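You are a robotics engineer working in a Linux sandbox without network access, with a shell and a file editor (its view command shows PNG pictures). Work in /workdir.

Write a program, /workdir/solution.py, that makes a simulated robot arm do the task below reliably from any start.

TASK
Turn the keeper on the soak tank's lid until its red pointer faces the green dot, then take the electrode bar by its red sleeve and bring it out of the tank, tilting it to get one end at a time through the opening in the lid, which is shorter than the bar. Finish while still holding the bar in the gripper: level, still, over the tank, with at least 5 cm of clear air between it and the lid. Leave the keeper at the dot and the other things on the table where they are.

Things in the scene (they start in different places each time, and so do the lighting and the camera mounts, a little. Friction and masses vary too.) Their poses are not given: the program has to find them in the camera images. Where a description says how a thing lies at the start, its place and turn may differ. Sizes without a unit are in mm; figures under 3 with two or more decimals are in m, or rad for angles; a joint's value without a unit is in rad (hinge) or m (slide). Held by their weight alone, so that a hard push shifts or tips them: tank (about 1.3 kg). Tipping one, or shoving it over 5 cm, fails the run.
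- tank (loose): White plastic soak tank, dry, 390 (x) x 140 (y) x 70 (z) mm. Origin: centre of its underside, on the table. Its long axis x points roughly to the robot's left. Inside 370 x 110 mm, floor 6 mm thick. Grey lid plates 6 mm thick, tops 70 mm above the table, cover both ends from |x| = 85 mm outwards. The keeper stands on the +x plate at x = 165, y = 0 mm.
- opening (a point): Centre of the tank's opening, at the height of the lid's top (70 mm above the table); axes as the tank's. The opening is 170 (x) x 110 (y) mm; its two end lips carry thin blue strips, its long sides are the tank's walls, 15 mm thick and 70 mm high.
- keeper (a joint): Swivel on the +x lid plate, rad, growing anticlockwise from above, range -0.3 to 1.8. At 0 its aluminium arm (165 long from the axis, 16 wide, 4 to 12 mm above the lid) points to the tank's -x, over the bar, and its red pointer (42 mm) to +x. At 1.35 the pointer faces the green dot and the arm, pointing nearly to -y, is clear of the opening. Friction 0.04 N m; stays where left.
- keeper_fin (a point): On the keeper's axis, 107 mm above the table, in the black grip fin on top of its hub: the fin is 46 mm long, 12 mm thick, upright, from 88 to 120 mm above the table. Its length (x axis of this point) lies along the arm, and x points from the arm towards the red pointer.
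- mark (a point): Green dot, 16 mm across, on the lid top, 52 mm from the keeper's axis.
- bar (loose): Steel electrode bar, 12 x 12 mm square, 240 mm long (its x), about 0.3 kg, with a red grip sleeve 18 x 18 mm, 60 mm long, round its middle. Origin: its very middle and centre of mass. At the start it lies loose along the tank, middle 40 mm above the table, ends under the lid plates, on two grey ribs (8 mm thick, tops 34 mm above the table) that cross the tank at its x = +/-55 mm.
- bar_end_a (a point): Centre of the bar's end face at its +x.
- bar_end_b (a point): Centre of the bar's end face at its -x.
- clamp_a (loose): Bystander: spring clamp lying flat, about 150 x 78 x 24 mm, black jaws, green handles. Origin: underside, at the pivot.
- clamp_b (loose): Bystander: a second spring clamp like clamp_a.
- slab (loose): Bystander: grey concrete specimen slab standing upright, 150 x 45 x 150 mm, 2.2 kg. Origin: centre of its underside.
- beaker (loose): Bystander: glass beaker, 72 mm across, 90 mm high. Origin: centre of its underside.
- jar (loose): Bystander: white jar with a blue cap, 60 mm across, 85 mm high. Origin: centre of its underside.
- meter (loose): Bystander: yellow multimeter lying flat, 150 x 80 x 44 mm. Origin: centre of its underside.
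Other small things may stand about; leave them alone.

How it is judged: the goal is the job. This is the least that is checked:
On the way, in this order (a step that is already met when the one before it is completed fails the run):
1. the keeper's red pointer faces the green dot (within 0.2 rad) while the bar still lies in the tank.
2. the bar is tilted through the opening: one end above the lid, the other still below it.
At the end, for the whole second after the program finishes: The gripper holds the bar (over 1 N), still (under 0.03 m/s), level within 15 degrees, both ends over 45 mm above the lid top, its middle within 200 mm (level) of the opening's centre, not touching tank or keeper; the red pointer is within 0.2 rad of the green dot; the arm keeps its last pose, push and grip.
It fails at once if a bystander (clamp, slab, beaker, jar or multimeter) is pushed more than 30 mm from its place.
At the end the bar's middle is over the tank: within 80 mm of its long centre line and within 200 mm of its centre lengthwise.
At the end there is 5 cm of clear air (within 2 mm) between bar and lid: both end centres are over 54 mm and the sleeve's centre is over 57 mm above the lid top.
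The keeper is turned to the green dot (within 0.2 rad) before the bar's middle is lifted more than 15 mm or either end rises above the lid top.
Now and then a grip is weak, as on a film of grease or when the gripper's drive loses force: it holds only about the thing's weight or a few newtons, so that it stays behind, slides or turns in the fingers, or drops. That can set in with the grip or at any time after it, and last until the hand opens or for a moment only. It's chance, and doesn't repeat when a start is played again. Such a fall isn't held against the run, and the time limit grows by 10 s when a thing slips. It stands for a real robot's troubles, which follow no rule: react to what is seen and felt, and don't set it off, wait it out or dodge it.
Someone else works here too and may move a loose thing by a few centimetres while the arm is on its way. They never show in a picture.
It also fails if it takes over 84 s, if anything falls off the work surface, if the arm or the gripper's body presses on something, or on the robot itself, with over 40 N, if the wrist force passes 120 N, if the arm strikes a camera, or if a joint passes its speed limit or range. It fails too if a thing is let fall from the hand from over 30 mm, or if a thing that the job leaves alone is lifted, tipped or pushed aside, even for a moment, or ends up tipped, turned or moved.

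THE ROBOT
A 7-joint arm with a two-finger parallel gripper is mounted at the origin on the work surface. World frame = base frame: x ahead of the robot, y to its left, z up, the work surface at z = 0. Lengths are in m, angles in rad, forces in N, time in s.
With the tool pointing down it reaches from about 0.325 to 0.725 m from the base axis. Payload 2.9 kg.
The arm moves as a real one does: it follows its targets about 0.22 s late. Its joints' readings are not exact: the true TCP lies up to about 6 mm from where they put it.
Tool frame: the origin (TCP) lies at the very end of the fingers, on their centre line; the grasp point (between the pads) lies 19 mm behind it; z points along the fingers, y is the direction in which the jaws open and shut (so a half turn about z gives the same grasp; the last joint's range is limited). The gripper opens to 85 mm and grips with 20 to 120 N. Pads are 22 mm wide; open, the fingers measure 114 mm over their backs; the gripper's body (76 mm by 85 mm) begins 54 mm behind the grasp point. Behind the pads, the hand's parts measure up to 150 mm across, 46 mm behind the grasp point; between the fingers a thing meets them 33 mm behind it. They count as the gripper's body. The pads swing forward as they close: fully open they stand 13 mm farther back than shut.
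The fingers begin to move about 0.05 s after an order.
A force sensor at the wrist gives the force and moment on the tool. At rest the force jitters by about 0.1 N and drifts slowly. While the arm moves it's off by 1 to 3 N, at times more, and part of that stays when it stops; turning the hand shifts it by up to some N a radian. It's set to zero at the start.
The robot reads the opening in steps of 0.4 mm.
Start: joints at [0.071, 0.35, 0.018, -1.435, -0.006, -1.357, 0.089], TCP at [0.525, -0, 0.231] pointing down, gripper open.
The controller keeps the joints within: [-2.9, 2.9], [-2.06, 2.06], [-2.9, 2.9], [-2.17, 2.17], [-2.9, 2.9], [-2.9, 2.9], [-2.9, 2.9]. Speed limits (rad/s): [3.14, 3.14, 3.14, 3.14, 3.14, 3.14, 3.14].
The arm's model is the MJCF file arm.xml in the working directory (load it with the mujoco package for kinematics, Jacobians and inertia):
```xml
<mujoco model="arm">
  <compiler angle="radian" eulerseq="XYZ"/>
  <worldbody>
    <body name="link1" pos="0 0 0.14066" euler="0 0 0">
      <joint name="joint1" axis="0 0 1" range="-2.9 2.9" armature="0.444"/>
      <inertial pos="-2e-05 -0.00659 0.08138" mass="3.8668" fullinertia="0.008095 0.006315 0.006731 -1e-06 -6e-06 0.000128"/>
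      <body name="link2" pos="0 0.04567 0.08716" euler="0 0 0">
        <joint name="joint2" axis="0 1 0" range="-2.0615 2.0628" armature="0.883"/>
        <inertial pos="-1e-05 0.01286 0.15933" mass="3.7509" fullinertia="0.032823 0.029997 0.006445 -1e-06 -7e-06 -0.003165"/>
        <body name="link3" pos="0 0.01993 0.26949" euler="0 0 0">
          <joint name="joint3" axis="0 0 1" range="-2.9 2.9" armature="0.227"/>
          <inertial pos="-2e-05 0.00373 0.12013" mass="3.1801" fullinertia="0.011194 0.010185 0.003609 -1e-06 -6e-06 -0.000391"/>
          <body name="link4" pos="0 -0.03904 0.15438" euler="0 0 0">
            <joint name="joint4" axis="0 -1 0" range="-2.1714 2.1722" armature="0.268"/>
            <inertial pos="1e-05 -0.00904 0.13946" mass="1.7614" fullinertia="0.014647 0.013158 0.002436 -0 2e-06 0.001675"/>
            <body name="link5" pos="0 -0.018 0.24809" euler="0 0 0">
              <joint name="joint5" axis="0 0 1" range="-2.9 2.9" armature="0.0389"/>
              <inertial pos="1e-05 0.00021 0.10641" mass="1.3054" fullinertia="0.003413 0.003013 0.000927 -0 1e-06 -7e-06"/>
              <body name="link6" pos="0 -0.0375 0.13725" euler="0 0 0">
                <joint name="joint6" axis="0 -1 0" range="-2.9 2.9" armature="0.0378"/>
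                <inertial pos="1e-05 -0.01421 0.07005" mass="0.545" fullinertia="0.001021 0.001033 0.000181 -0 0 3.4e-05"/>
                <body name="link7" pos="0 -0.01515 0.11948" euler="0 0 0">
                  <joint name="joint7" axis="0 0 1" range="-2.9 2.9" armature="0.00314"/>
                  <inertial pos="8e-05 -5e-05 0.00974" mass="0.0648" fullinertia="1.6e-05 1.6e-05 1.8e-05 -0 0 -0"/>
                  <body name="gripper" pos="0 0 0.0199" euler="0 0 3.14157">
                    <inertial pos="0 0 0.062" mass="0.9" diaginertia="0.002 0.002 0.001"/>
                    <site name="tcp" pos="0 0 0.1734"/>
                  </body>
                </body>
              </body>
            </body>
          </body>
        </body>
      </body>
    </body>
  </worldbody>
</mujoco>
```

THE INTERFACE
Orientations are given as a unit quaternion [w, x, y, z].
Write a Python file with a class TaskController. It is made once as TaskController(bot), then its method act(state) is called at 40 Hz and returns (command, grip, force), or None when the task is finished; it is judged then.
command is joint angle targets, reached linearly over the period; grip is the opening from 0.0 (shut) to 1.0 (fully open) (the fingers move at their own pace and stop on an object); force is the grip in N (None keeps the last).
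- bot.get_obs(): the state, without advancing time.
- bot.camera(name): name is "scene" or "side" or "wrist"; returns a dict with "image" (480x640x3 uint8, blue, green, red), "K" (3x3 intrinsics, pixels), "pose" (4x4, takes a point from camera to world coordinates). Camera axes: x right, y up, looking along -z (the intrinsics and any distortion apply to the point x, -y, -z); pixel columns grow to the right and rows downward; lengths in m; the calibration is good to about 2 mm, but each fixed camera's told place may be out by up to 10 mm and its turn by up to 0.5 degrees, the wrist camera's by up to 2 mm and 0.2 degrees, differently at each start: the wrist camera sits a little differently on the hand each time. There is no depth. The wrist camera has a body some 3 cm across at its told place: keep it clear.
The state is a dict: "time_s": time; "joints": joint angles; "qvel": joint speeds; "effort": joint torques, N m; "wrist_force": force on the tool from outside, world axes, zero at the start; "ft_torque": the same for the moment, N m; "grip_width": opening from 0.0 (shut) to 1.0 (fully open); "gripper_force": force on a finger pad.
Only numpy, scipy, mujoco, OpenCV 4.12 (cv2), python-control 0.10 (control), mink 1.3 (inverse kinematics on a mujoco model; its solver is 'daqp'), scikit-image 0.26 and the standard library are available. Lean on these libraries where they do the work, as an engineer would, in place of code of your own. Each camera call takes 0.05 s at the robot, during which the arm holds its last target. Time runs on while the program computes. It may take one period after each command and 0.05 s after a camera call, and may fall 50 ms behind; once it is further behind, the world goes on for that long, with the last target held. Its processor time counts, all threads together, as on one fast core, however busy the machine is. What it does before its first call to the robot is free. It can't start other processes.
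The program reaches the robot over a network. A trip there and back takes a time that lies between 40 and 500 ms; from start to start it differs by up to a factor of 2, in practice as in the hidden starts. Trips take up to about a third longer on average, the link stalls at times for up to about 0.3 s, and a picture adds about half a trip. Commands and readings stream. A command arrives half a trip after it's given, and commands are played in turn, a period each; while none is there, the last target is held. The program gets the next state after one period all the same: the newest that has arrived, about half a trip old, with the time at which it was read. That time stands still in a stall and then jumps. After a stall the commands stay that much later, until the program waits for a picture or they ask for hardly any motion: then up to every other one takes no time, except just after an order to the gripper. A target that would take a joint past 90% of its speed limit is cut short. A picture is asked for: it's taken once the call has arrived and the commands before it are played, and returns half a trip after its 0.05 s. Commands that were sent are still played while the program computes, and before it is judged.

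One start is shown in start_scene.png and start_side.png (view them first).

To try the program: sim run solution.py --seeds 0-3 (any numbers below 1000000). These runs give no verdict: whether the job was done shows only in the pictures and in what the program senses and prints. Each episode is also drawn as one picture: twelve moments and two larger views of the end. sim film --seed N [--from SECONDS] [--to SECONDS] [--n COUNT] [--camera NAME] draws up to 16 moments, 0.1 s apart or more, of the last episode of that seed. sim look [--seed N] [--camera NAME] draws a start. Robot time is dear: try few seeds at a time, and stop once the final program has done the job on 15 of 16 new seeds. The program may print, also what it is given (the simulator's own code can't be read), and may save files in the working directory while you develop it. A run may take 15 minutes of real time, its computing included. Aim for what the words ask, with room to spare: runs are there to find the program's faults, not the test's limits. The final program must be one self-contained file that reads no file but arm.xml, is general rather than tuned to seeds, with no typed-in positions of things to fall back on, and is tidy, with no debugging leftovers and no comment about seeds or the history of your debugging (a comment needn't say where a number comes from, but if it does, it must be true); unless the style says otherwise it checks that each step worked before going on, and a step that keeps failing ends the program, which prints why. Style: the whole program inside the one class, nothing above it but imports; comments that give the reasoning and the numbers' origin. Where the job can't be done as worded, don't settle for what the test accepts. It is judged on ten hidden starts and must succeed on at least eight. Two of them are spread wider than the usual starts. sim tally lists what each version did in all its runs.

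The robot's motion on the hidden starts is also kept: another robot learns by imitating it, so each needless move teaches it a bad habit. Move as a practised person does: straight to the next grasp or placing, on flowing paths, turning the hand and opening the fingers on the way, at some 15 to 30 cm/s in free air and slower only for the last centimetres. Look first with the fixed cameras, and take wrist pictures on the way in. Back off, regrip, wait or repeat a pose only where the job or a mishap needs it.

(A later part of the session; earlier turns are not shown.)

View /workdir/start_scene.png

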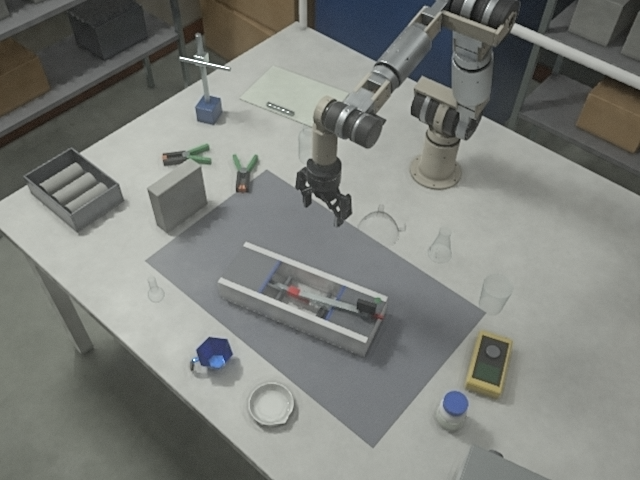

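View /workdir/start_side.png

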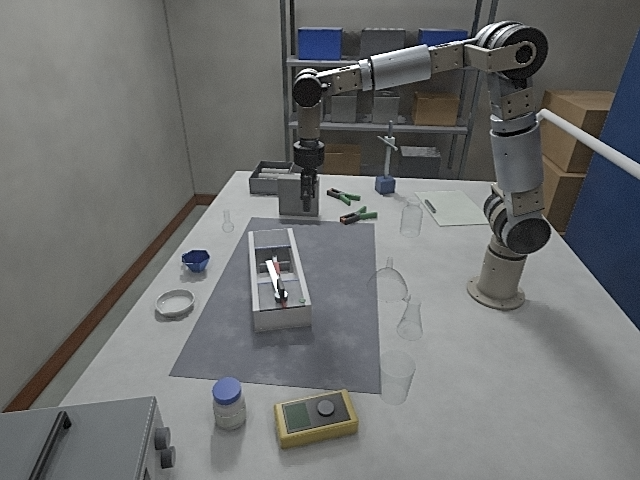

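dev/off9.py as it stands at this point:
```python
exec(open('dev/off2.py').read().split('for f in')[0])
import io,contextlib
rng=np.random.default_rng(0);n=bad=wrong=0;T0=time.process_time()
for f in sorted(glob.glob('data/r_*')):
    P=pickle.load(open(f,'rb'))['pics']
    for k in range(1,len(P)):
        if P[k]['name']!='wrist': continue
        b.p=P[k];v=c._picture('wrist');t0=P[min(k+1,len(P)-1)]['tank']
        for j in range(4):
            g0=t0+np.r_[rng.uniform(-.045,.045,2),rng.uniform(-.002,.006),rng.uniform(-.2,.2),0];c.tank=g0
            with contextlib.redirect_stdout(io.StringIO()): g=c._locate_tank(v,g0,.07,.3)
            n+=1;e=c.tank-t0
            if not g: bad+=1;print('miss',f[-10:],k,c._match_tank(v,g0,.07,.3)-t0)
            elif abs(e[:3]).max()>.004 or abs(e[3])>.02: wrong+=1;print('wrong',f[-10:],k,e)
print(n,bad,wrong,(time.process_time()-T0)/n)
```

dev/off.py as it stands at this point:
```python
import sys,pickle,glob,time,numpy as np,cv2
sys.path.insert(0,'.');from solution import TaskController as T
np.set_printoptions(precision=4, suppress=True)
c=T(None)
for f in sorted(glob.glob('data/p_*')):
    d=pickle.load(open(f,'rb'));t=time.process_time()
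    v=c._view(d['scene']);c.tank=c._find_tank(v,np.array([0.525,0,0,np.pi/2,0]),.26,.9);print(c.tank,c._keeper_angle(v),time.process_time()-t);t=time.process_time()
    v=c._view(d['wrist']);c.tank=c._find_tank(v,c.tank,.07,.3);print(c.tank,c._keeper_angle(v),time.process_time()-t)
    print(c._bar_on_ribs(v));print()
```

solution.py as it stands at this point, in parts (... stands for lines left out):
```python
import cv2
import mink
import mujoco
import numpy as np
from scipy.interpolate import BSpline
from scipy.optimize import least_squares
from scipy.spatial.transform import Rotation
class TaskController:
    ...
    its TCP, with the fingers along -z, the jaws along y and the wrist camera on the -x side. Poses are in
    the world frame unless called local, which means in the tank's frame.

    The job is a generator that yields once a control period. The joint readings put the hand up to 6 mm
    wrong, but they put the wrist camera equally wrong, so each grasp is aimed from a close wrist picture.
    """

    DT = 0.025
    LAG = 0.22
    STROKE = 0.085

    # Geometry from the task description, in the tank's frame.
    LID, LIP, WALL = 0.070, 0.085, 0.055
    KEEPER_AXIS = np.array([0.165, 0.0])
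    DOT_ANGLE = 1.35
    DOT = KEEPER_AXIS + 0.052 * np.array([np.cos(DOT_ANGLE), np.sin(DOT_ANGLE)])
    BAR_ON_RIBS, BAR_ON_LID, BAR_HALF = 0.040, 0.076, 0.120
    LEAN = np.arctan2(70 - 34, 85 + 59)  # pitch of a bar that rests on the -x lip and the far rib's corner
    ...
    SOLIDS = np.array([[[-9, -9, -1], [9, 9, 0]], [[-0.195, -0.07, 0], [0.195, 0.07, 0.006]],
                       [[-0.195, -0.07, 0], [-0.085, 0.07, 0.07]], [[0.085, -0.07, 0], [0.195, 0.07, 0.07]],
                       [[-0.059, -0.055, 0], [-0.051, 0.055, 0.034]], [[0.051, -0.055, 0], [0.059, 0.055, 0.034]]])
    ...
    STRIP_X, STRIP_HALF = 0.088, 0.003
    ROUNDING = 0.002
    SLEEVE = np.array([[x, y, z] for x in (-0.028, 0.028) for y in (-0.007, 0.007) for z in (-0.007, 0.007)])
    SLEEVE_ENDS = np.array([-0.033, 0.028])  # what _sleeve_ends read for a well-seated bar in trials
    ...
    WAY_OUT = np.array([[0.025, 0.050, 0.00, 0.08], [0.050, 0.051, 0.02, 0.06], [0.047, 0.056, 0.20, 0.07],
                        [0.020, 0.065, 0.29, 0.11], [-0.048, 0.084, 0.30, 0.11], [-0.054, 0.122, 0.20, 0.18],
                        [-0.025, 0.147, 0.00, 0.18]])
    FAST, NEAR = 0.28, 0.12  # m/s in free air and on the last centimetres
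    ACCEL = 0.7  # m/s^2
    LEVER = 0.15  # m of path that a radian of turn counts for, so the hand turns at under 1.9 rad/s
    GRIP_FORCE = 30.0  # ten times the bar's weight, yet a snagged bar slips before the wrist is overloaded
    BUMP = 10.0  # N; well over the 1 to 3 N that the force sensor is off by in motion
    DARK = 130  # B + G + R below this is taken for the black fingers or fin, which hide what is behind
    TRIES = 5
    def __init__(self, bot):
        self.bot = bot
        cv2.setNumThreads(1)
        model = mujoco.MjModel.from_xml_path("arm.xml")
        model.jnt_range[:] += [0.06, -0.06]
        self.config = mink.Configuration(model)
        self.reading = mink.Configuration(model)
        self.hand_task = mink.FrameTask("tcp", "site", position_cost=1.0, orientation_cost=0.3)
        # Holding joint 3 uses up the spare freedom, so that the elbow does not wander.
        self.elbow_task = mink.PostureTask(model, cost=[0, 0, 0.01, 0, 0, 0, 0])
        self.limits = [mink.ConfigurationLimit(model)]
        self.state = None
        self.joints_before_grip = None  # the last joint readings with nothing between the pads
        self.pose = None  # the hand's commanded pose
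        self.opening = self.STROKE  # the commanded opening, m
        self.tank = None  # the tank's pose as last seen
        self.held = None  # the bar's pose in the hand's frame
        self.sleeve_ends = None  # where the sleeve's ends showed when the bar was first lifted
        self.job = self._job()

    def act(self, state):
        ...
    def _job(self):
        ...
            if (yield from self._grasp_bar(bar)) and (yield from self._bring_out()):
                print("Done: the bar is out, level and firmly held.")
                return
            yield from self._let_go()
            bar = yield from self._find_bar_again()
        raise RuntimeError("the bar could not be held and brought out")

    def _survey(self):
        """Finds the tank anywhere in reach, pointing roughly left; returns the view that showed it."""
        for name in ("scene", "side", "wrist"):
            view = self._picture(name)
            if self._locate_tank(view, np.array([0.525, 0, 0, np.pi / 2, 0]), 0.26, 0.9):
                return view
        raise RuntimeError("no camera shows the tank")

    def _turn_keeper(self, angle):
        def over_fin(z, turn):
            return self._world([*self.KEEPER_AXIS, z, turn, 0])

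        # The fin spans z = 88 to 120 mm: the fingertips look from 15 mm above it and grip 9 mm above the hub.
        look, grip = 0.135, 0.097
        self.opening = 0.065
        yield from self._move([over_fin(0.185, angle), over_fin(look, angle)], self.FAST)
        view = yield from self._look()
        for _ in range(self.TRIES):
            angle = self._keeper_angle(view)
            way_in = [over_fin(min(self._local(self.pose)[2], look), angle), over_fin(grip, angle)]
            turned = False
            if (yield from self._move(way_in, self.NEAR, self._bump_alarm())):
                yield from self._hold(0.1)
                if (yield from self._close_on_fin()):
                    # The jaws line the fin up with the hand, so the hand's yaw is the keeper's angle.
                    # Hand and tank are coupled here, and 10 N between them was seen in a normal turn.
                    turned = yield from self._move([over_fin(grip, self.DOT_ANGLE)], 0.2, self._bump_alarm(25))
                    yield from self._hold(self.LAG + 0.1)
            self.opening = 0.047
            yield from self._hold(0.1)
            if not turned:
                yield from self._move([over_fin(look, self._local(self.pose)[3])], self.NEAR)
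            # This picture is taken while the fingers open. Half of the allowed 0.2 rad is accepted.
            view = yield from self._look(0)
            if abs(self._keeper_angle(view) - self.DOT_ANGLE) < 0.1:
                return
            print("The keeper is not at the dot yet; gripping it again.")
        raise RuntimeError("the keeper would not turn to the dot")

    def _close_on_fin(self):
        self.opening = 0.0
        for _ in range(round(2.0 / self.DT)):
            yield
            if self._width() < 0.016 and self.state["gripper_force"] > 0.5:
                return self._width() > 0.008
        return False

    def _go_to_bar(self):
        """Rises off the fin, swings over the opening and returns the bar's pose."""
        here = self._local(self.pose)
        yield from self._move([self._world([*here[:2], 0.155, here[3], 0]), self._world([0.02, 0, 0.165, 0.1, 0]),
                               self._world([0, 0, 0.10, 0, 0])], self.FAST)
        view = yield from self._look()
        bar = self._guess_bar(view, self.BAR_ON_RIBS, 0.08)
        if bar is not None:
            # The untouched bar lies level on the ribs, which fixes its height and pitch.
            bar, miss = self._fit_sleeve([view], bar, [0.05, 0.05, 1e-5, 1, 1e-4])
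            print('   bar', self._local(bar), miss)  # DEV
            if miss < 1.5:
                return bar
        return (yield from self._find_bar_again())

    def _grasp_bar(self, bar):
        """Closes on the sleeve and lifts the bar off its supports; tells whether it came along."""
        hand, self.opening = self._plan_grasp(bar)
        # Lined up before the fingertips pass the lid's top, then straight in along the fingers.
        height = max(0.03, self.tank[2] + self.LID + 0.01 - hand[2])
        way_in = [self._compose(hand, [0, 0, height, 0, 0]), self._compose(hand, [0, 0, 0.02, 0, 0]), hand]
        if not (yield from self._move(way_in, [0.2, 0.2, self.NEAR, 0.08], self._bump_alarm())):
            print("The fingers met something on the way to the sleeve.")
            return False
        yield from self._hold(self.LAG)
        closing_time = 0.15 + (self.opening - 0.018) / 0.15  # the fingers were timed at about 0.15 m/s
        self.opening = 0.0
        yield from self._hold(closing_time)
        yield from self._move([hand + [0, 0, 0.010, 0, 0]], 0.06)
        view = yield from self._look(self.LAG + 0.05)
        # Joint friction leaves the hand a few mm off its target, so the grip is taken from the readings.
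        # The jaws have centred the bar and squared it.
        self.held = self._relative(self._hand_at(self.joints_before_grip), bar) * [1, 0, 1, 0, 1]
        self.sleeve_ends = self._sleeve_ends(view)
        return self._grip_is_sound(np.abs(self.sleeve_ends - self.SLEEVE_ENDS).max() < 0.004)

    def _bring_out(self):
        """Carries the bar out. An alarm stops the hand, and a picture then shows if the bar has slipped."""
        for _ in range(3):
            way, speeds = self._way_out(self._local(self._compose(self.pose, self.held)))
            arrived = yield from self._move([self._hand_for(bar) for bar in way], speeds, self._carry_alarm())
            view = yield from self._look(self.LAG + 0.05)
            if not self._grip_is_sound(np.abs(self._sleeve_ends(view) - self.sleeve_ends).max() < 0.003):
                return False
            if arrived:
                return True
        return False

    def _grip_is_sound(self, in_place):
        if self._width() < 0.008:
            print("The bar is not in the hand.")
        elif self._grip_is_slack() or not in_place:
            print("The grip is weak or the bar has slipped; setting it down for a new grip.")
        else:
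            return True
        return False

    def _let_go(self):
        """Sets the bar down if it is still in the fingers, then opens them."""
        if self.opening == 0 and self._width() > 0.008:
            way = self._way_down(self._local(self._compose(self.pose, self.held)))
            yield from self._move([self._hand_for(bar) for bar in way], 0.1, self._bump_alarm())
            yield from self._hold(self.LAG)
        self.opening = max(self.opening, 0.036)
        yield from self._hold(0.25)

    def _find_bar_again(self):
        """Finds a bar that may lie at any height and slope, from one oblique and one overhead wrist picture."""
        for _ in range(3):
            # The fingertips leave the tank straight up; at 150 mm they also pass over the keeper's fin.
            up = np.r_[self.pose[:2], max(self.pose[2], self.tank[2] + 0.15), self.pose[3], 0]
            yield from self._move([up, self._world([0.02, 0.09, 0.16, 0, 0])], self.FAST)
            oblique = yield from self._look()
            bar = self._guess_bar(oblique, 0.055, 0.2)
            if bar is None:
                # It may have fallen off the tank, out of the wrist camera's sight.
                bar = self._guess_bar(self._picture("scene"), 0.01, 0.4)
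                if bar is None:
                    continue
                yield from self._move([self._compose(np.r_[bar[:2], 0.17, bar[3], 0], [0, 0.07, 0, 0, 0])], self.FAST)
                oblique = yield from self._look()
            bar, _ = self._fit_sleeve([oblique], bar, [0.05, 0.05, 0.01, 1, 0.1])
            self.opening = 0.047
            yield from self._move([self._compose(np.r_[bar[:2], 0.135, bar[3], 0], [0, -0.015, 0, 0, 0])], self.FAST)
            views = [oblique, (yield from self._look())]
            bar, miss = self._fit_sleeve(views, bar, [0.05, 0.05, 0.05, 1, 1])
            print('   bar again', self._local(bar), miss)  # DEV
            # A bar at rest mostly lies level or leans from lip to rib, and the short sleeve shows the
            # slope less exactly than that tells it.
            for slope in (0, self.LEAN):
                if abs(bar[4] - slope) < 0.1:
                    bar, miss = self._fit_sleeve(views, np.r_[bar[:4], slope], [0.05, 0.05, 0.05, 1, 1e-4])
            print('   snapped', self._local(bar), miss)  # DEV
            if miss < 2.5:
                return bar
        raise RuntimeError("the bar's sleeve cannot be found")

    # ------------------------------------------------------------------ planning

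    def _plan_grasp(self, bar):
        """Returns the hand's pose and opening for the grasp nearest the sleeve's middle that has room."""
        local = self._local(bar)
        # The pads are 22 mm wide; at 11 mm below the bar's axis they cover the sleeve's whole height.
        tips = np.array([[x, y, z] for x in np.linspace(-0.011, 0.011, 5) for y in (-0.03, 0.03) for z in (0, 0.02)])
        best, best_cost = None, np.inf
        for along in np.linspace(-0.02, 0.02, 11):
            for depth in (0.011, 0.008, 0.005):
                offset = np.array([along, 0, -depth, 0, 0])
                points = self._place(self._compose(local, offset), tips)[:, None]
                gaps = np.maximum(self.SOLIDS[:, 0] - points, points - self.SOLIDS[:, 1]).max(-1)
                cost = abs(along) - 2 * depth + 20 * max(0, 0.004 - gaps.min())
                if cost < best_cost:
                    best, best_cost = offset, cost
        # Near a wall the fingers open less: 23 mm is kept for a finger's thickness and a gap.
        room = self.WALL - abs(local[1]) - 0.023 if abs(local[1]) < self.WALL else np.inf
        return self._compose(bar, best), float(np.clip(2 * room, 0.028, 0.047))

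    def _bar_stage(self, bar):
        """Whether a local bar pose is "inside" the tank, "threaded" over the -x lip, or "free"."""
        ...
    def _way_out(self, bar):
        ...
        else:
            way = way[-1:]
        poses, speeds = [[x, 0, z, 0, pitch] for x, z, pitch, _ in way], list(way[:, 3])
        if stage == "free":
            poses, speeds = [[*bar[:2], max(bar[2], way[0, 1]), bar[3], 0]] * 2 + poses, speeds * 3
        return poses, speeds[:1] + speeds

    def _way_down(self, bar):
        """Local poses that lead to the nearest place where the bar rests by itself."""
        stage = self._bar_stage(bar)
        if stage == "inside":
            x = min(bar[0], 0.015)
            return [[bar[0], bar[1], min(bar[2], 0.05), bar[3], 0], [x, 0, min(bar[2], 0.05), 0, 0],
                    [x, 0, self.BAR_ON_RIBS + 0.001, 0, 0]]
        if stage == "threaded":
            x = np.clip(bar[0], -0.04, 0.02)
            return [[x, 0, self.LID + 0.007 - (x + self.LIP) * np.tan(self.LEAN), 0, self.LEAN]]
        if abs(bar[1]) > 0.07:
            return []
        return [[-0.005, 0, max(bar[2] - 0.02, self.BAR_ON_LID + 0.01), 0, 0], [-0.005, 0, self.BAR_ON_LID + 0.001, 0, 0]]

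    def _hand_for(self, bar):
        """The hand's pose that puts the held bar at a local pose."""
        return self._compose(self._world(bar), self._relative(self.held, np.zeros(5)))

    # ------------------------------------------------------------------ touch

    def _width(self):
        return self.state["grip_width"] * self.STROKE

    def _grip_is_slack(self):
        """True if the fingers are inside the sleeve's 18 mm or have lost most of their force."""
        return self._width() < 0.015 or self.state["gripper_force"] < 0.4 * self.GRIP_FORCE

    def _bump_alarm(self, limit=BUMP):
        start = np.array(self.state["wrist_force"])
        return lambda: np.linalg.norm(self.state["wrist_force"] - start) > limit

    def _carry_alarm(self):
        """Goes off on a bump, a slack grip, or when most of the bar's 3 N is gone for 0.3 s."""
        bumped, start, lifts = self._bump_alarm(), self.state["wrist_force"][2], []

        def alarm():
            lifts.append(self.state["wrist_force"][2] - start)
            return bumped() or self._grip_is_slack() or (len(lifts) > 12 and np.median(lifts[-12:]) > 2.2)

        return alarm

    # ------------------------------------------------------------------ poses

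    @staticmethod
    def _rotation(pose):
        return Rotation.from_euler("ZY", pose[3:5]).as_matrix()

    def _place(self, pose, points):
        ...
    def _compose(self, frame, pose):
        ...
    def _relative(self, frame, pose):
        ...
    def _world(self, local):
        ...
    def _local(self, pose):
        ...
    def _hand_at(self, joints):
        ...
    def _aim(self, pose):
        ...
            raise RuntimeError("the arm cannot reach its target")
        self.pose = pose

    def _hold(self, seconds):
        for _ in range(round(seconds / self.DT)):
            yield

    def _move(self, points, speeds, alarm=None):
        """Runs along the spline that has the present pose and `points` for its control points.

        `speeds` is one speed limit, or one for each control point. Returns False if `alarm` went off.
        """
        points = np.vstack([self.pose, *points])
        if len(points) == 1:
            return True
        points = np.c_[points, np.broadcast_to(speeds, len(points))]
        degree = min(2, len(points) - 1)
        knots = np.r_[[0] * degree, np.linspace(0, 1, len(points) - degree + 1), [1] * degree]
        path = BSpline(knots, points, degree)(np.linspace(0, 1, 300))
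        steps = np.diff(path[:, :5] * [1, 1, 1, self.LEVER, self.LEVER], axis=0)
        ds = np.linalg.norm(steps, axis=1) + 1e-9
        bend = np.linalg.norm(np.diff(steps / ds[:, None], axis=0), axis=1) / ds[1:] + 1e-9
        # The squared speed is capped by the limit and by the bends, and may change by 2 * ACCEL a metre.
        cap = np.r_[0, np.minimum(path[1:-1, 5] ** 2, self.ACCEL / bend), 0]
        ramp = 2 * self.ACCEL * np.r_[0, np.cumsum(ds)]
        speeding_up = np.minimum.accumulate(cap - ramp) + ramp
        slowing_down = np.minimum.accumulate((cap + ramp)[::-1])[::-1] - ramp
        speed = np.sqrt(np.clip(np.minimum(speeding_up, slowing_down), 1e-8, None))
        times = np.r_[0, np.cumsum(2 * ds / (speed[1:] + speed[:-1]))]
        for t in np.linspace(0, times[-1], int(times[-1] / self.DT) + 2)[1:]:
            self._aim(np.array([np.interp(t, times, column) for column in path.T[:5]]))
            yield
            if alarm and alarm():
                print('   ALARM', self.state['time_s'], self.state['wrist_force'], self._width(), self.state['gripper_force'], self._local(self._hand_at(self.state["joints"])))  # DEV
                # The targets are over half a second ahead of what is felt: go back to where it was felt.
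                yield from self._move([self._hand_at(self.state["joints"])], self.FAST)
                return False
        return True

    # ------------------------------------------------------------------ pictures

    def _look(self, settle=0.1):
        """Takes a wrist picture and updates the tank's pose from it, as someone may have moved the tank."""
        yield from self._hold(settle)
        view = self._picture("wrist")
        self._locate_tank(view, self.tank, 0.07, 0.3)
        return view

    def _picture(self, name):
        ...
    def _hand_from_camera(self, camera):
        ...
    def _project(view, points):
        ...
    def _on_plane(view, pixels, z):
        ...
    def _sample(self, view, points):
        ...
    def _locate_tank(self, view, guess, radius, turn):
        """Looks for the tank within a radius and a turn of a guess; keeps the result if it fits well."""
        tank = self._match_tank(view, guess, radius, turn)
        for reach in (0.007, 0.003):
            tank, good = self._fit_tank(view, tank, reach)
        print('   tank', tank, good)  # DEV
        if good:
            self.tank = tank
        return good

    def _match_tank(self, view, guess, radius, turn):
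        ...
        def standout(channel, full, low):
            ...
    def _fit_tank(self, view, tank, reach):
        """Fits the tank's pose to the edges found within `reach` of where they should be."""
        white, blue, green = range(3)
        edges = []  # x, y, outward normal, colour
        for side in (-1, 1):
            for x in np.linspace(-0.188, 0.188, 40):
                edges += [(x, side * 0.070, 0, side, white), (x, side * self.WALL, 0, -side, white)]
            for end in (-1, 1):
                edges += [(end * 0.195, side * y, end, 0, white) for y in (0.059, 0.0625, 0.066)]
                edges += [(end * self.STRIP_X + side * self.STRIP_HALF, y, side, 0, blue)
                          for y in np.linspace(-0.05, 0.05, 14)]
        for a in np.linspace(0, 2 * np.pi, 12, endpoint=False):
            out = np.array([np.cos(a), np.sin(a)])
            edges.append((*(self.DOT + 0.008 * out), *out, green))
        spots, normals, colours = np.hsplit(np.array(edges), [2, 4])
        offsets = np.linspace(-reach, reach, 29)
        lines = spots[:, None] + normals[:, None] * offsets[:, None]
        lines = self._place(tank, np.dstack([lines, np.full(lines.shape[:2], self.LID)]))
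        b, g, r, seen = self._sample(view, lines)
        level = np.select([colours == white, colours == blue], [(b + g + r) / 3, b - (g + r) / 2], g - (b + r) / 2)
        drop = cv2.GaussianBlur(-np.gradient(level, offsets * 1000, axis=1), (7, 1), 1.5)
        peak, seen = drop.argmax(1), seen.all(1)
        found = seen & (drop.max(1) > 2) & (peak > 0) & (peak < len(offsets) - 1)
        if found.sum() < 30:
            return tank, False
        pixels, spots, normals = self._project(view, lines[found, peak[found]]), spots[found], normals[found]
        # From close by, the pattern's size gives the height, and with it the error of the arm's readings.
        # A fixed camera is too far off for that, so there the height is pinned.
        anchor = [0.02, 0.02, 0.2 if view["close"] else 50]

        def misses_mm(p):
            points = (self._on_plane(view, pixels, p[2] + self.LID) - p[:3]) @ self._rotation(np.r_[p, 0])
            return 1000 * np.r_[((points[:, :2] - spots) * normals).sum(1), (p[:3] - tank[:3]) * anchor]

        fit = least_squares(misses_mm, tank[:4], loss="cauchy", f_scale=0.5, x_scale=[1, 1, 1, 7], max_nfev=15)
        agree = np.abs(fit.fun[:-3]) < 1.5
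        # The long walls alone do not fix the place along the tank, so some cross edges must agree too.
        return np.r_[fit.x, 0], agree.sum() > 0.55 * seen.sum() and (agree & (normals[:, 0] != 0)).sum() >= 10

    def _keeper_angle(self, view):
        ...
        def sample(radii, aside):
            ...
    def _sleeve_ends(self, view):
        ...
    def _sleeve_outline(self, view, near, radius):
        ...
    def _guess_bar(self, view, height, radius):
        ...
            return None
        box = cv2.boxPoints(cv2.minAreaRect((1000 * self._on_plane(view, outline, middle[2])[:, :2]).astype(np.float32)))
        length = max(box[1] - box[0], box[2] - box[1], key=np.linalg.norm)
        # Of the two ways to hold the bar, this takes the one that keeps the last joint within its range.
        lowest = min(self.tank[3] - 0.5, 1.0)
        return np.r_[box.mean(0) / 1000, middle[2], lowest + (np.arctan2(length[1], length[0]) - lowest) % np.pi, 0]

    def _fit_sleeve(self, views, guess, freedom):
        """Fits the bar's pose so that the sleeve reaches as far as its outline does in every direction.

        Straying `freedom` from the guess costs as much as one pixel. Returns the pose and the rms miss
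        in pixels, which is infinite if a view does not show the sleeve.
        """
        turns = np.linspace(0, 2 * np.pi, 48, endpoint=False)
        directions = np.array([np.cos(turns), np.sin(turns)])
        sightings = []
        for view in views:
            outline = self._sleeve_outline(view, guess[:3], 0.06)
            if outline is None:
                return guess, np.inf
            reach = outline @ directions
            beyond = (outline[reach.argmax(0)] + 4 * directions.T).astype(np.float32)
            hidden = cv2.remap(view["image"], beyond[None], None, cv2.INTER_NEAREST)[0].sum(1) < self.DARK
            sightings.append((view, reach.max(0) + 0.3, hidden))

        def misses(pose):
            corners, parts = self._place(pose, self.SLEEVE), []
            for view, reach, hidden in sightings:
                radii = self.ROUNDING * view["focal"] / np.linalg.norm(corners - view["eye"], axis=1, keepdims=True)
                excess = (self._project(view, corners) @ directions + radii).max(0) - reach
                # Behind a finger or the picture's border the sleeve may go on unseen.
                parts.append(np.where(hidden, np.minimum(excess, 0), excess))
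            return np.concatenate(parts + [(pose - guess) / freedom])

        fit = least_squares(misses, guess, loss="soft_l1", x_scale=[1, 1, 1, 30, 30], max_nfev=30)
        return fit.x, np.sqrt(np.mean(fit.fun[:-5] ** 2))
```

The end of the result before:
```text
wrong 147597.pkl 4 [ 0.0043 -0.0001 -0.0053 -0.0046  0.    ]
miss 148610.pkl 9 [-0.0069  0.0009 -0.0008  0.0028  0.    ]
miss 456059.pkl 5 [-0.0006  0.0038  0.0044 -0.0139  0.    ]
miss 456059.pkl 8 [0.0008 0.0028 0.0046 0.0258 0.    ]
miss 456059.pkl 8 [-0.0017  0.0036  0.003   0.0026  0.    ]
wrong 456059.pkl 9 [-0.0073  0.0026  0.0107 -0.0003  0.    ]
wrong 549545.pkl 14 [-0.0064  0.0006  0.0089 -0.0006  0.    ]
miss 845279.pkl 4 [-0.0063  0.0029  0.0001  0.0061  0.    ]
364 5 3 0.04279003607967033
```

```bash
cd /workdir; python - <<'E'
s=open('solution.py').read()
def rep(a,b):
    global s
    assert s.count(a)==1,a
    s=s.replace(a,b)
rep("for reach in (0.007, 0.003):","for reach in (0.010, 0.006, 0.003):")
rep("""        fit = least_squares(misses_mm, tank[:4], loss="cauchy", f_scale=0.5, x_scale=[1, 1, 1, 7], max_nfev=15)""",
"""        fit = least_squares(misses_mm, tank[:4], loss="cauchy", f_scale=200 * reach, x_scale=[1, 1, 1, 7], max_nfev=12)""")
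rep("agree.sum() > 0.55 * seen.sum()","agree.sum() > 0.6 * seen.sum()")
open('solution.py','w').write(s)
E
python dev/off9.py; sed -i 's/c._bar_on_ribs(v)/""/; s/c._view(d\[.scene.\])/pic(d,"scene")/; s/c._view(d\[.wrist.\])/pic(d,"wrist")/' dev/off.py
cat > dev/off10.py <<'E'
exec(open('dev/off2.py').read().split('for f in')[0])
for f in sorted(glob.glob('data/p_*')):
    d=pickle.load(open(f,'rb'))
    for n in('scene','side','wrist'):
        b.p=dict(d[n],st=d['st']);v=c._picture(n);print(n,end='');c._locate_tank(v,np.array([0.525,0,0,np.pi/2,0]),.26,.9)
E
python dev/off10.py
```

```text
364 0 0 0.042027713554945056
scene   tank [ 0.6537  0.1022 -0.      1.6679  0.    ] True
side   tank [0.6422 0.0979 0.     1.6627 0.    ] False
wrist   tank [ 0.6421  0.0957 -0.0034  1.667   0.    ] True
scene   tank [0.5768 0.0353 0.     1.7039 0.    ] True
side   tank [0.5725 0.0298 0.     1.6992 0.    ] False
wrist   tank [ 0.5688  0.035  -0.0027  1.7033  0.    ] True
scene   tank [ 0.5222 -0.017   0.      1.1624  0.    ] True
side   tank [ 0.5323 -0.0065 -0.      1.1617  0.    ] False
wrist   tank [ 0.5335 -0.0201 -0.0025  1.1673  0.    ] True
scene   tank [ 0.5285  0.0767 -0.      1.5979  0.    ] True
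side   tank [ 0.5371  0.0756 -0.      1.596   0.    ] True
wrist   tank [ 0.5227  0.061  -0.0034  1.5924  0.    ] True
scene   tank [0.5176 0.0458 0.     1.6269 0.    ] True
side   tank [ 0.5281  0.0562 -0.      1.6278  0.    ] False
wrist   tank [ 0.5253  0.0478 -0.0043  1.6259  0.    ] True
scene   tank [0.6321 0.0305 0.     1.6586 0.    ] True
side   tank [ 0.6322  0.0399 -0.      1.657   0.    ] False
wrist   tank [ 0.6314  0.0363 -0.0053  1.6551  0.    ] True
```

```bash
cd /workdir; python - <<'E'
s=open('solution.py').read()
def rep(a,b):
    global s
    assert s.count(a)==1,a
    s=s.replace(a,b)
a=s.index("    def _survey"); b=s.index("    # ------------------------------------------------------------------ planning")
s=s[:a]+'''    def _survey(self):
        """Finds the tank anywhere in reach, pointing roughly left; returns the view that showed it."""
        for name in ("scene", "wrist", "side"):
            view = self._picture(name)
            # The search is centred on the middle of the arm's reach (0.325 to 0.725 m).
            if self._locate_tank(view, np.array([0.525, 0, 0, np.pi / 2, 0]), 0.26, 0.9):
                return view
        raise RuntimeError("no camera shows the tank")

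    def _approach(self, way):
        """Follows local poses to a lookout and returns a wrist view in which the tank was found."""
        for _ in range(3):
            yield from self._move([self._world(pose) for pose in way], self.FAST)
            view = yield from self._look(0.1)
            if view["shows_tank"]:
                return view
            print("The tank is not where it was; searching for it again.")
            self._survey()
            way = [[*self._local(self.pose)[:2], 0.2, *way[-1][3:]], [*way[-1][:2], 0.2, *way[-1][3:]], way[-1]]
        raise RuntimeError("the wrist camera does not show the tank")

    def _turn_keeper(self, angle):
        def over_fin(z, turn):
            return [*self.KEEPER_AXIS, z, turn, 0]

        # The fin spans z = 88 to 120 mm: the fingertips look from 15 mm above it and grip 9 mm above the hub.
        look, grip = 0.135, 0.097
        self.opening = 0.065
        view = yield from self._approach([over_fin(0.185, angle), over_fin(look, angle)])
        angle = self._keeper_angle(view)
        for _ in range(self.TRIES):
            way_in = [over_fin(min(self._local(self.pose)[2], look), angle), over_fin(grip, angle)]
            turned = False
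            if (yield from self._move([self._world(pose) for pose in way_in], self.NEAR, self.BUMP)):
                yield from self._hold(self.LAG)
                if (yield from self._close_on_fin()):
                    # The jaws line the fin up with the hand, so the hand's yaw is the keeper's angle.
                    # Hand and tank are coupled here, and 10 N between them was seen in a normal turn.
                    turned = yield from self._move([self._world(over_fin(grip, self.DOT_ANGLE))], 0.2, 2.5 * self.BUMP)
                    yield from self._hold(self.LAG + 0.1)
            self.opening = self.NARROW
            if turned:
                view = yield from self._look(0.1)  # taken while the fingers open
            else:
                yield from self._hold(0.2)
                view = yield from self._approach([[*self._local(self.pose)[:2], look, self._local(self.pose)[3], 0]])
            angle = self._keeper_angle(view)
            if abs(angle - self.DOT_ANGLE) < 0.1:  # half of what is allowed
                return
            print("The keeper is not at the dot yet; gripping it again.")
        raise RuntimeError("the keeper would not turn to the dot")

    def _close_on_fin(self):
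        """Shuts the fingers and tells whether they stopped on something as thick as the fin, 12 mm."""
        self.opening = 0.0
        for _ in range(round(2.0 / self.DT)):
            yield
            if self._width() < 0.016 and self.state["gripper_force"] > 0.5:
                return self._width() > self.EMPTY
        return False

    def _go_to_bar(self):
        """Rises off the fin, swings over the opening and returns the bar's pose."""
        x, y, _, yaw, _ = self._local(self.pose)
        view = yield from self._approach([[x, y, 0.155, yaw, 0], [0.02, 0, 0.165, 0.1, 0], [0, 0, 0.10, 0, 0]])
        bar = self._guess_bar(view, self.BAR_ON_RIBS, 0.08)
        if bar is not None:
            # One picture is enough here, because the untouched bar is known to lie on the ribs.
            bar, miss = self._fit_at_rest([view], bar)
            print('   bar', self._local(bar), miss)  # DEV
            if miss < 2:
                return bar
        return (yield from self._find_bar_again())

    def _grasp_bar(self, bar):
        """Closes on the sleeve and lifts the bar 10 mm off its supports; tells whether it came along."""
        hand, opening = self._plan_grasp(bar)
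        self.opening = opening
        # The hand is lined up before the fingertips pass the lid's top, then goes straight in.
        height = max(0.03, self.tank[2] + self.LID + 0.01 - hand[2])
        way_in = [self._compose(hand, [0, 0, height, 0, 0]), self._compose(hand, [0, 0, 0.02, 0, 0]), hand]
        if not (yield from self._move(way_in, [0.2, 0.2, self.NEAR, 0.08], self.BUMP)):
            print("The fingers met something on the way to the sleeve.")
            return False
        for last_try in (False, True):
            yield from self._hold(self.LAG)
            self.opening = 0.0
            yield from self._hold(0.15 + (opening - 0.018) / self.FINGER_SPEED)
            yield from self._move([hand + [0, 0, 0.010, 0, 0]], 0.06)
            view = yield from self._look(self.LAG + 0.05)
            # Joint friction leaves the hand a few mm off its target, so the grip is taken from the readings.
            # The jaws have centred the bar and squared it.
            self.held = self._relative(self._hand_at(self.joints_before_grip), bar) * [1, 0, 1, 0, 1]
            self.first_ends = self._sleeve_ends(view)
            if self._grip_is_sound(np.abs(self.first_ends - self.SLEEVE_ENDS).max() < 0.004):
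                return True
            if last_try or self._width() < self.SLEEVE_WIDTH:
                return False
            # The sleeve is still between the pads and has hardly left its place: open and shut again there.
            yield from self._move([hand], 0.06)
            yield from self._hold(self.LAG)
            self.opening = opening
            yield from self._hold(0.1)

    def _bring_out(self):
        """Carries the bar out. An alarm stops the hand, and a picture then shows if the bar has slipped."""
        for _ in range(3):
            way, speeds = self._way_out(self._bar_in_hand())
            arrived = yield from self._move([self._hand_for(bar) for bar in way], speeds, self.BUMP, self._slip_alarm())
            view = yield from self._look(self.LAG + 0.1)
            if not self._grip_is_sound(np.abs(self._sleeve_ends(view) - self.first_ends).max() < 0.003):
                return False
            if arrived:
                return True
        return False

    def _grip_is_sound(self, in_place):
        if self._width() < self.EMPTY:
            print("The bar is not in the hand.")
        elif self._grip_is_slack() or not in_place:
            print("The grip is weak or the bar has slipped; setting it down for a new grip.")
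        else:
            return True
        return False

    def _let_go(self):
        """Sets the bar down if it is still in the fingers, then opens them."""
        if self.opening == 0 and self._width() > self.EMPTY:
            way = [self._hand_for(bar) for bar in self._way_down(self._bar_in_hand())]
            yield from self._move(way, np.linspace(0.15, 0.05, len(way) + 1), self.BUMP, lambda: self._width() < self.EMPTY)
            yield from self._hold(self.LAG)
        self.opening = max(self.opening, 0.036)
        yield from self._hold(0.2)

    def _find_bar_again(self):
        """Finds a bar that may lie at any height and slope, from an oblique and an overhead wrist picture."""
        for _ in range(3):
            # The fingertips leave the tank straight up; at 150 mm they also pass over the keeper's fin.
            x, y, z, yaw, _ = self._local(self.pose)
            oblique = yield from self._approach([[x, y, max(z, 0.15), yaw, 0], [0.02, 0.09, 0.16, 0, 0]])
            bar = self._guess_bar(oblique, 0.055, 0.2)
            if bar is None:
                # It may have fallen off the tank, out of the wrist camera's sight.
                bar = self._guess_bar(self._picture("scene"), 0.01, 0.4)
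                if bar is None:
                    continue
                yield from self._move([self._compose(np.r_[bar[:2], 0.17, bar[3], 0], [0, 0.07, 0, 0, 0])], self.FAST)
                oblique = yield from self._look(0.1)
            bar, _ = self._fit_sleeve([oblique], bar, [0.05, 0.05, 0.01, 1, 0.1])
            self.opening = self.NARROW
            yield from self._move([self._compose(np.r_[bar[:2], 0.135, bar[3], 0], [0, -0.015, 0, 0, 0])], self.FAST)
            views = [oblique, (yield from self._look(0.1))]
            bar, _ = self._fit_sleeve(views, bar, [0.05, 0.05, 0.05, 1, 1])
            print('   bar again', self._local(bar), _)  # DEV
            bar, miss = self._fit_at_rest(views, bar)
            print('   snapped', self._local(bar), miss)  # DEV
            if miss < 2.5:
                return bar
        raise RuntimeError("the bar's sleeve cannot be found")

'''+s[b:]
a=s.index("    def _way_down"); b=s.index("    def _hand_for")
s=s[:a]+'''    def _way_down(self, bar):
        """Local poses that lead to the nearest place where the bar rests by itself.

        They end 4 mm above it, since a bar that has slipped hangs lower in the fingers than it was gripped.
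        """
        x, y, z, yaw, _ = bar
        stage, spare = self._bar_stage(bar), 0.004
        if stage == "inside":
            z, middle = min(z, 0.05), min(x, 0.015)
            return [[x, y, z, yaw, 0], [middle, 0, z, 0, 0], [middle, 0, self.BAR_ON_RIBS + spare, 0, 0]]
        if stage == "threaded":
            x = np.clip(x, -0.04, 0.02)
            return [[x, 0, self._leaning_height(x) + spare, 0, self.LEAN]]
        if z < 0.025:
            return [[x, y, 0.009 + spare, yaw, 0]]
        over_wall = [[x, y, 0.15, yaw, 0], [0, 0, 0.15, 0, 0]] if abs(y) > 0.03 else []
        return over_wall + [[0, 0, max(z - 0.02, self.BAR_ON_LID + 0.01), 0, 0], [0, 0, self.BAR_ON_LID + spare, 0, 0]]

    def _leaning_height(self, x):
        """Height of the middle of a bar that leans from the -x lip to the far rib."""
        return self.BAR_ON_LID - (x + self.LIP) * np.tan(self.LEAN)

    def _rests(self, x):
        """The heights and pitches at which a bar with its middle at local x can lie still."""
        # Past 21 mm the sleeve, 3 mm thicker on each side than the bar, rides on one of the ribs.
        on_ribs = (self.BAR_ON_RIBS, 0) if abs(x) < 0.022 else (self.BAR_ON_RIBS + 0.0025, -np.sign(x) * 3 / 110)
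        return np.array([on_ribs, (self._leaning_height(x), self.LEAN), (self.BAR_ON_LID, 0), (0.009, 0)])

    def _bar_in_hand(self):
        """The local pose in which the commanded hand pose puts the held bar."""
        return self._local(self._compose(self.pose, self.held))

'''+s[b:]
a=s.index("    def _grip_is_slack"); b=s.index("    # ------------------------------------------------------------------ poses")
s=s[:a]+'''    def _grip_is_slack(self):
        """In trials a sound grip read a little over the ordered force, and a sliding one 80% of it or less."""
        return self._width() < self.SLEEVE_WIDTH or self.state["gripper_force"] < 0.85 * self.GRIP_FORCE

    def _slip_alarm(self):
        """Goes off on a slack grip, or when most of the bar's 3 N has been missing for 0.3 s."""
        start, lifts = self.state["wrist_force"][2], []

        def alarm():
            lifts.append(self.state["wrist_force"][2] - start)
            return self._grip_is_slack() or (len(lifts) > 12 and np.median(lifts[-12:]) > 2.4)

        return alarm

'''+s[b:]
rep("def _move(self, points, speeds, alarm=None):","def _move(self, points, speeds, bump=np.inf, alarm=lambda: False):")
rep("""        `speeds` is one speed limit, or one for each control point. Returns False if `alarm` went off.
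""","""        `speeds` is one speed limit, or one for each control point. Stops early and returns False if the
        wrist force changes by more than `bump` or if `alarm` goes off.
""")
rep("""        if len(points) == 1:
            return True
""","")
a=s.index("        for t in np.linspace(0, times[-1]"); b=s.index("    # ------------------------------------------------------------------ pictures")
s=s[:a]+'''        force = np.array(self.state["wrist_force"])
        for t in np.linspace(0, times[-1], int(times[-1] / self.DT) + 2)[1:]:
            self._aim(np.array([np.interp(t, times, column) for column in path.T[:5]]))
            yield
            if np.linalg.norm(self.state["wrist_force"] - force) > bump:
                print('   BUMP', self.state['time_s'], self.state['wrist_force'], self._width(), self.state['gripper_force'], self._local(self._hand_at(self.state["joints"])))  # DEV
                # The targets run a trip and the arm's lag ahead of what is felt: go back to where it was felt.
                yield from self._move([self._hand_at(self.state["joints"])], self.NEAR)
                return False
            if alarm():
                print('   ALARM', self.state['time_s'], self.state['wrist_force'], self._width(), self.state['gripper_force'], self._local(self._hand_at(self.state["joints"])))  # DEV
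                return False
        return True

'''+s[b:]
rep("def _look(self, settle=0.1):","def _look(self, settle):")
rep("        self._locate_tank(view, self.tank, 0.07, 0.3)\n",'        view["shows_tank"] = self._locate_tank(view, self.tank, 0.07, 0.3)\n')
rep("self.sleeve_ends = None  #","self.first_ends = None  #")
rep("np.clip(2 * room, 0.028, 0.047)","np.clip(2 * room, 0.028, self.NARROW)")
rep("        agree = np.abs(fit.fun[:-3]) < 1.5\n",'        agree = np.abs(fit.fun[:-3]) < (1.5 if view["close"] else 2.0)\n')
rep("""    DT = 0.025
    LAG = 0.22
    STROKE = 0.085
""","""    DT, LAG, STROKE = 0.025, 0.22, 0.085  # control period, the arm's lag, the gripper's full opening
    FINGER_SPEED = 0.15  # m/s, timed on the robot
    NARROW = 0.047  # an opening that leaves some 15 mm on each side of the sleeve and to each wall
    SLEEVE_WIDTH, EMPTY = 0.015, 0.008  # below these widths the fingers are off the sleeve, and hold nothing
""")
rep("    def _fit_sleeve(",'''    def _fit_at_rest(self, views, bar):
        """Refits the bar in the resting pose nearest to an estimate, since its supports tell its height and
        slope better than the short sleeve does. The estimate stands if no resting pose is near it."""
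        local = self._local(bar)
        rests = self._rests(local[0])
        distances = np.linalg.norm((rests - local[[2, 4]]) / [0.006, 0.15], axis=1)
        if distances.min() < 1:
            local[[2, 4]] = rests[distances.argmin()]
        return self._fit_sleeve(views, self._world(local), [0.05, 0.05, 1e-5, 1, 1e-4])

    def _fit_sleeve(''')
open('solution.py','w').write(s)
E
cat solution.py dev/tail.py > dev/run.py; sim run dev/run.py --seeds 20-27 > dev/log1.txt;  grep -v -e 'tank \[.*True' -e '   keeper' -e 'pic wrist' -e 'pic scene' -e drawn -e printed dev/log1.txt; grep -e 'tank \[' -e ^seed dev/log1.txt | awk '/seed/{n=0;print} /tank/{if(n++<4)print}' | head -40
```

```text
seed 20: ran (16.13 s, 0.07 s of it while the program computed)
  peaks (forces smoothed over 0.04 s; joint_speed as a share of its limit): {'wrist_N': 3.72, 'joint_speed': 0.55}
    data/r_1799218214304.pkl
       bar [-0.0007 -0.0089  0.04    0.064   0.    ] 0.4934681469393454
       ends [-0.0332  0.0288] [-0.      0.      0.0104  0.      0.0004] 0.017215983606557378 31.694422960281372 [ 1.5576 -1.0136 -3.3081]
       ends [-0.0327  0.0288] [-0.      0.      0.0104  0.      0.0004] 0.017215983606557378 31.659037470817566 [ 1.6883 -1.2927 -2.9141]
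    Done: the bar is out, level and firmly held.
seed 21: ran (16.71 s, 0.07 s of it while the program computed)
  peaks (forces smoothed over 0.04 s; joint_speed as a share of its limit): {'wrist_N': 3.54, 'joint_speed': 0.46}
    data/r_1799218214304.pkl
       bar [ 0.0037  0.0096  0.04   -0.0446  0.    ] 1.070081413508572
       ends [-0.0327  0.0285] [-0.001  -0.      0.0107 -0.      0.0009] 0.017215983606557378 33.192622661590576 [ 0.2005 -0.2614 -2.9125]
       ends [-0.0325  0.0285] [-0.001  -0.      0.0107 -0.      0.0009] 0.017215983606557378 33.17718029022217 [-0.1536 -0.3901 -3.0268]
    Done: the bar is out, level and firmly held.
seed 22: ran (18.33 s, 0.07 s of it while the program computed)
  peaks (forces smoothed over 0.04 s; joint_speed as a share of its limit): {'wrist_N': 7.4, 'joint_speed': 0.57}
    data/r_1799218214304.pkl
       bar [0.001  0.0094 0.04   0.0497 0.    ] 1.1638630375162353
       ends [-0.0332  0.028 ] [-0.      0.      0.0105 -0.     -0.0001] 0.017215983606557378 31.188522577285767 [-0.4339  0.5674 -3.408 ]
       ends [-0.033   0.0278] [-0.      0.      0.0105 -0.     -0.0001] 0.017215983606557378 31.17164969444275 [-0.3247  0.6477 -3.0014]
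    Done: the bar is out, level and firmly held.
seed 23: ran (16.27 s, 0.08 s of it while the program computed)
  peaks (forces smoothed over 0.04 s; joint_speed as a share of its limit): {'wrist_N': 4.16, 'joint_speed': 0.52}
    data/r_1799218214304.pkl
       bar [ 0.0038  0.0068  0.04   -0.0272  0.    ] 0.9618184021360229
       ends [-0.0332  0.028 ] [-0.0007 -0.      0.0106 -0.      0.0005] 0.017215983606557378 33.68164122104645 [-1.6818 -1.4979 -3.3862]
       ends [-0.0327  0.0283] [-0.0007 -0.      0.0106 -0.      0.0005] 0.017215983606557378 33.667030334472656 [-1.6146 -1.9557 -3.71  ]
    Done: the bar is out, level and firmly held.
seed 24: ran (27.26 s, 0.07 s of it while the program computed)
  peaks (forces smoothed over 0.04 s; joint_speed as a share of its limit): {'wrist_N': 6.68, 'joint_speed': 0.53}
    data/r_1799218247563.pkl
       bar [ 0.0026  0.0009  0.04   -0.038   0.    ] 0.9796827300060829
       ends [-0.0345  0.0228] [-0.     -0.      0.0107  0.      0.0007] 0.017567330210772832 12.740151286125183 [ 0.3204  0.8426 -1.2335]
    The grip is weak or the bar has slipped; setting it down for a new grip.
       ends [-0.032   0.0275] [-0.0003  0.      0.0109 -0.      0.0001] 0.017215983606557378 32.900710701942444 [ 0.9062  0.5458 -3.5581]
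       ends [-0.032   0.0038] [-0.0003  0.      0.0109 -0.      0.0001] 0.017215983606557378 32.899285554885864 [ 0.2395  0.3637 -3.3795]
    The grip is weak or the bar has slipped; setting it down for a new grip.
       bar again [-0.0003 -0.002   0.0807 -0.013   0.2242] 1.3991576121790505
       snapped [-0.0003 -0.002   0.0807 -0.013   0.2242] 1.3991381392612545
       ends [-0.0355  0.0278] [-0.0008  0.      0.0105 -0.      0.0004] 0.017215983606557378 32.49783754348755 [ 0.8645  0.9744 -3.6772]
       ends [-0.0355  0.0285] [-0.0008  0.      0.0105 -0.      0.0004] 0.017215983606557378 32.48564422130585 [ 0.6584  0.6421 -3.1474]
    Done: the bar is out, level and firmly held.
seed 25: ran (16.0 s, 0.07 s of it while the program computed)
  peaks (forces smoothed over 0.04 s; joint_speed as a share of its limit): {'wrist_N': 4.42, 'joint_speed': 0.51}
    data/r_1799218249456.pkl
       bar [-0.007  -0.0068  0.04    0.0461  0.    ] 0.744059528829743
       ends [-0.033   0.0283] [ 0.0014  0.      0.0105  0.     -0.0002] 0.017215983606557378 33.33319544792175 [-0.3869  0.0546 -3.0661]
       ends [-0.0327  0.0285] [ 0.0014  0.      0.0105  0.     -0.0002] 0.017215983606557378 33.38630676269531 [-0.1172  0.1066 -2.8174]
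    Done: the bar is out, level and firmly held.
seed 26: ran (17.07 s, 0.07 s of it while the program computed)
  peaks (forces smoothed over 0.04 s; joint_speed as a share of its limit): {'wrist_N': 8.52, 'joint_speed': 0.57}
    data/r_1799218249702.pkl
       bar [ 0.0061  0.0008  0.04   -0.0377  0.    ] 0.753158078025874
       ends [-0.0325  0.0298] [-0.0016 -0.      0.0105 -0.      0.0007] 0.017215983606557378 33.29401731491089 [-0.192   0.0548 -3.2211]
       ends [-0.0322  0.0298] [-0.0016 -0.      0.0105 -0.      0.0007] 0.017215983606557378 33.29665660858154 [-0.2831 -0.4854 -2.8785]
    Done: the bar is out, level and firmly held.
seed 27: ran (16.42 s, 0.07 s of it while the program computed)
  peaks (forces smoothed over 0.04 s; joint_speed as a share of its limit): {'wrist_N': 6.78, 'joint_speed': 0.56}
    data/r_1799218252730.pkl
       bar [ 0.0083  0.0057  0.04   -0.0276  0.    ] 1.2534360623761311
       ends [-0.0335  0.028 ] [0.0006 0.     0.0106 0.     0.0005] 0.017215983606557378 34.00754928588867 [-1.5532 -0.1156 -2.1409]
       ends [-0.033   0.0283] [0.0006 0.     0.0106 0.     0.0005] 0.017215983606557378 33.99516820907593 [-1.7019 -0.1336 -2.5169]
    Done: the bar is out, level and firmly held.
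8 run
seed 20: ran (16.13 s, 0.07 s of it while the program computed)
       tank [ 0.6017 -0.0715  0.      1.506   0.    ] True
       tank [ 0.5988 -0.067  -0.0042  1.5116  0.    ] True
       tank [ 0.5994 -0.0674 -0.0031  1.5132  0.    ] True
       tank [ 0.5986 -0.0667 -0.0036  1.5136  0.    ] True
seed 21: ran (16.71 s, 0.07 s of it while the program computed)
       tank [0.5098 0.1195 0.     1.6938 0.    ] True
       tank [ 0.5068  0.1168 -0.0037  1.6924  0.    ] True
       tank [ 0.5077  0.1169 -0.0033  1.6952  0.    ] True
       tank [ 0.5062  0.1169 -0.0033  1.6958  0.    ] True
seed 22: ran (18.33 s, 0.07 s of it while the program computed)
       tank [ 0.5757 -0.1518 -0.      1.8351  0.    ] True
       tank [ 0.5856 -0.1606 -0.005   1.8362  0.    ] True
       tank [ 0.5858 -0.1617 -0.0049  1.8382  0.    ] True
       tank [ 0.5852 -0.1605 -0.0048  1.8383  0.    ] True
seed 23: ran (16.27 s, 0.08 s of it while the program computed)
       tank [ 0.5591  0.075  -0.      1.1133  0.    ] True
       tank [ 0.5611  0.0664 -0.0035  1.1144  0.    ] True
       tank [ 0.5608  0.0655 -0.0027  1.1159  0.    ] True
       tank [ 0.5609  0.0669 -0.0023  1.1177  0.    ] True
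seed 24: ran (27.26 s, 0.07 s of it while the program computed)
       tank [0.4628 0.063  0.     1.4917 0.    ] True
       tank [ 0.4609  0.0599 -0.0048  1.4921  0.    ] True
       tank [ 0.4617  0.0623 -0.0044  1.4914  0.    ] True
       tank [ 0.4603  0.0602 -0.004   1.4914  0.    ] True
seed 25: ran (16.0 s, 0.07 s of it while the program computed)
       tank [ 0.6274 -0.1907 -0.      1.4421  0.    ] True
       tank [ 0.6346 -0.1921 -0.0049  1.449   0.    ] True
       tank [ 0.6341 -0.1917 -0.005   1.4451  0.    ] True
       tank [ 0.6352 -0.1918 -0.0045  1.4455  0.    ] True
seed 26: ran (17.07 s, 0.07 s of it while the program computed)
       tank [ 0.5578 -0.0796 -0.      1.2953  0.    ] True
       tank [ 0.5493 -0.0917 -0.0046  1.2837  0.    ] True
       tank [ 0.5492 -0.0932 -0.0031  1.2793  0.    ] True
       tank [ 0.5509 -0.0925 -0.0043  1.2781  0.    ] True
seed 27: ran (16.42 s, 0.07 s of it while the program computed)
       tank [ 0.5384 -0.0028 -0.      1.0922  0.    ] True
       tank [ 0.5224 -0.0149 -0.0054  1.0912  0.    ] True
       tank [ 0.523  -0.0165 -0.0048  1.0934  0.    ] True
       tank [ 0.5221 -0.0144 -0.0042  1.0939  0.    ] True
```

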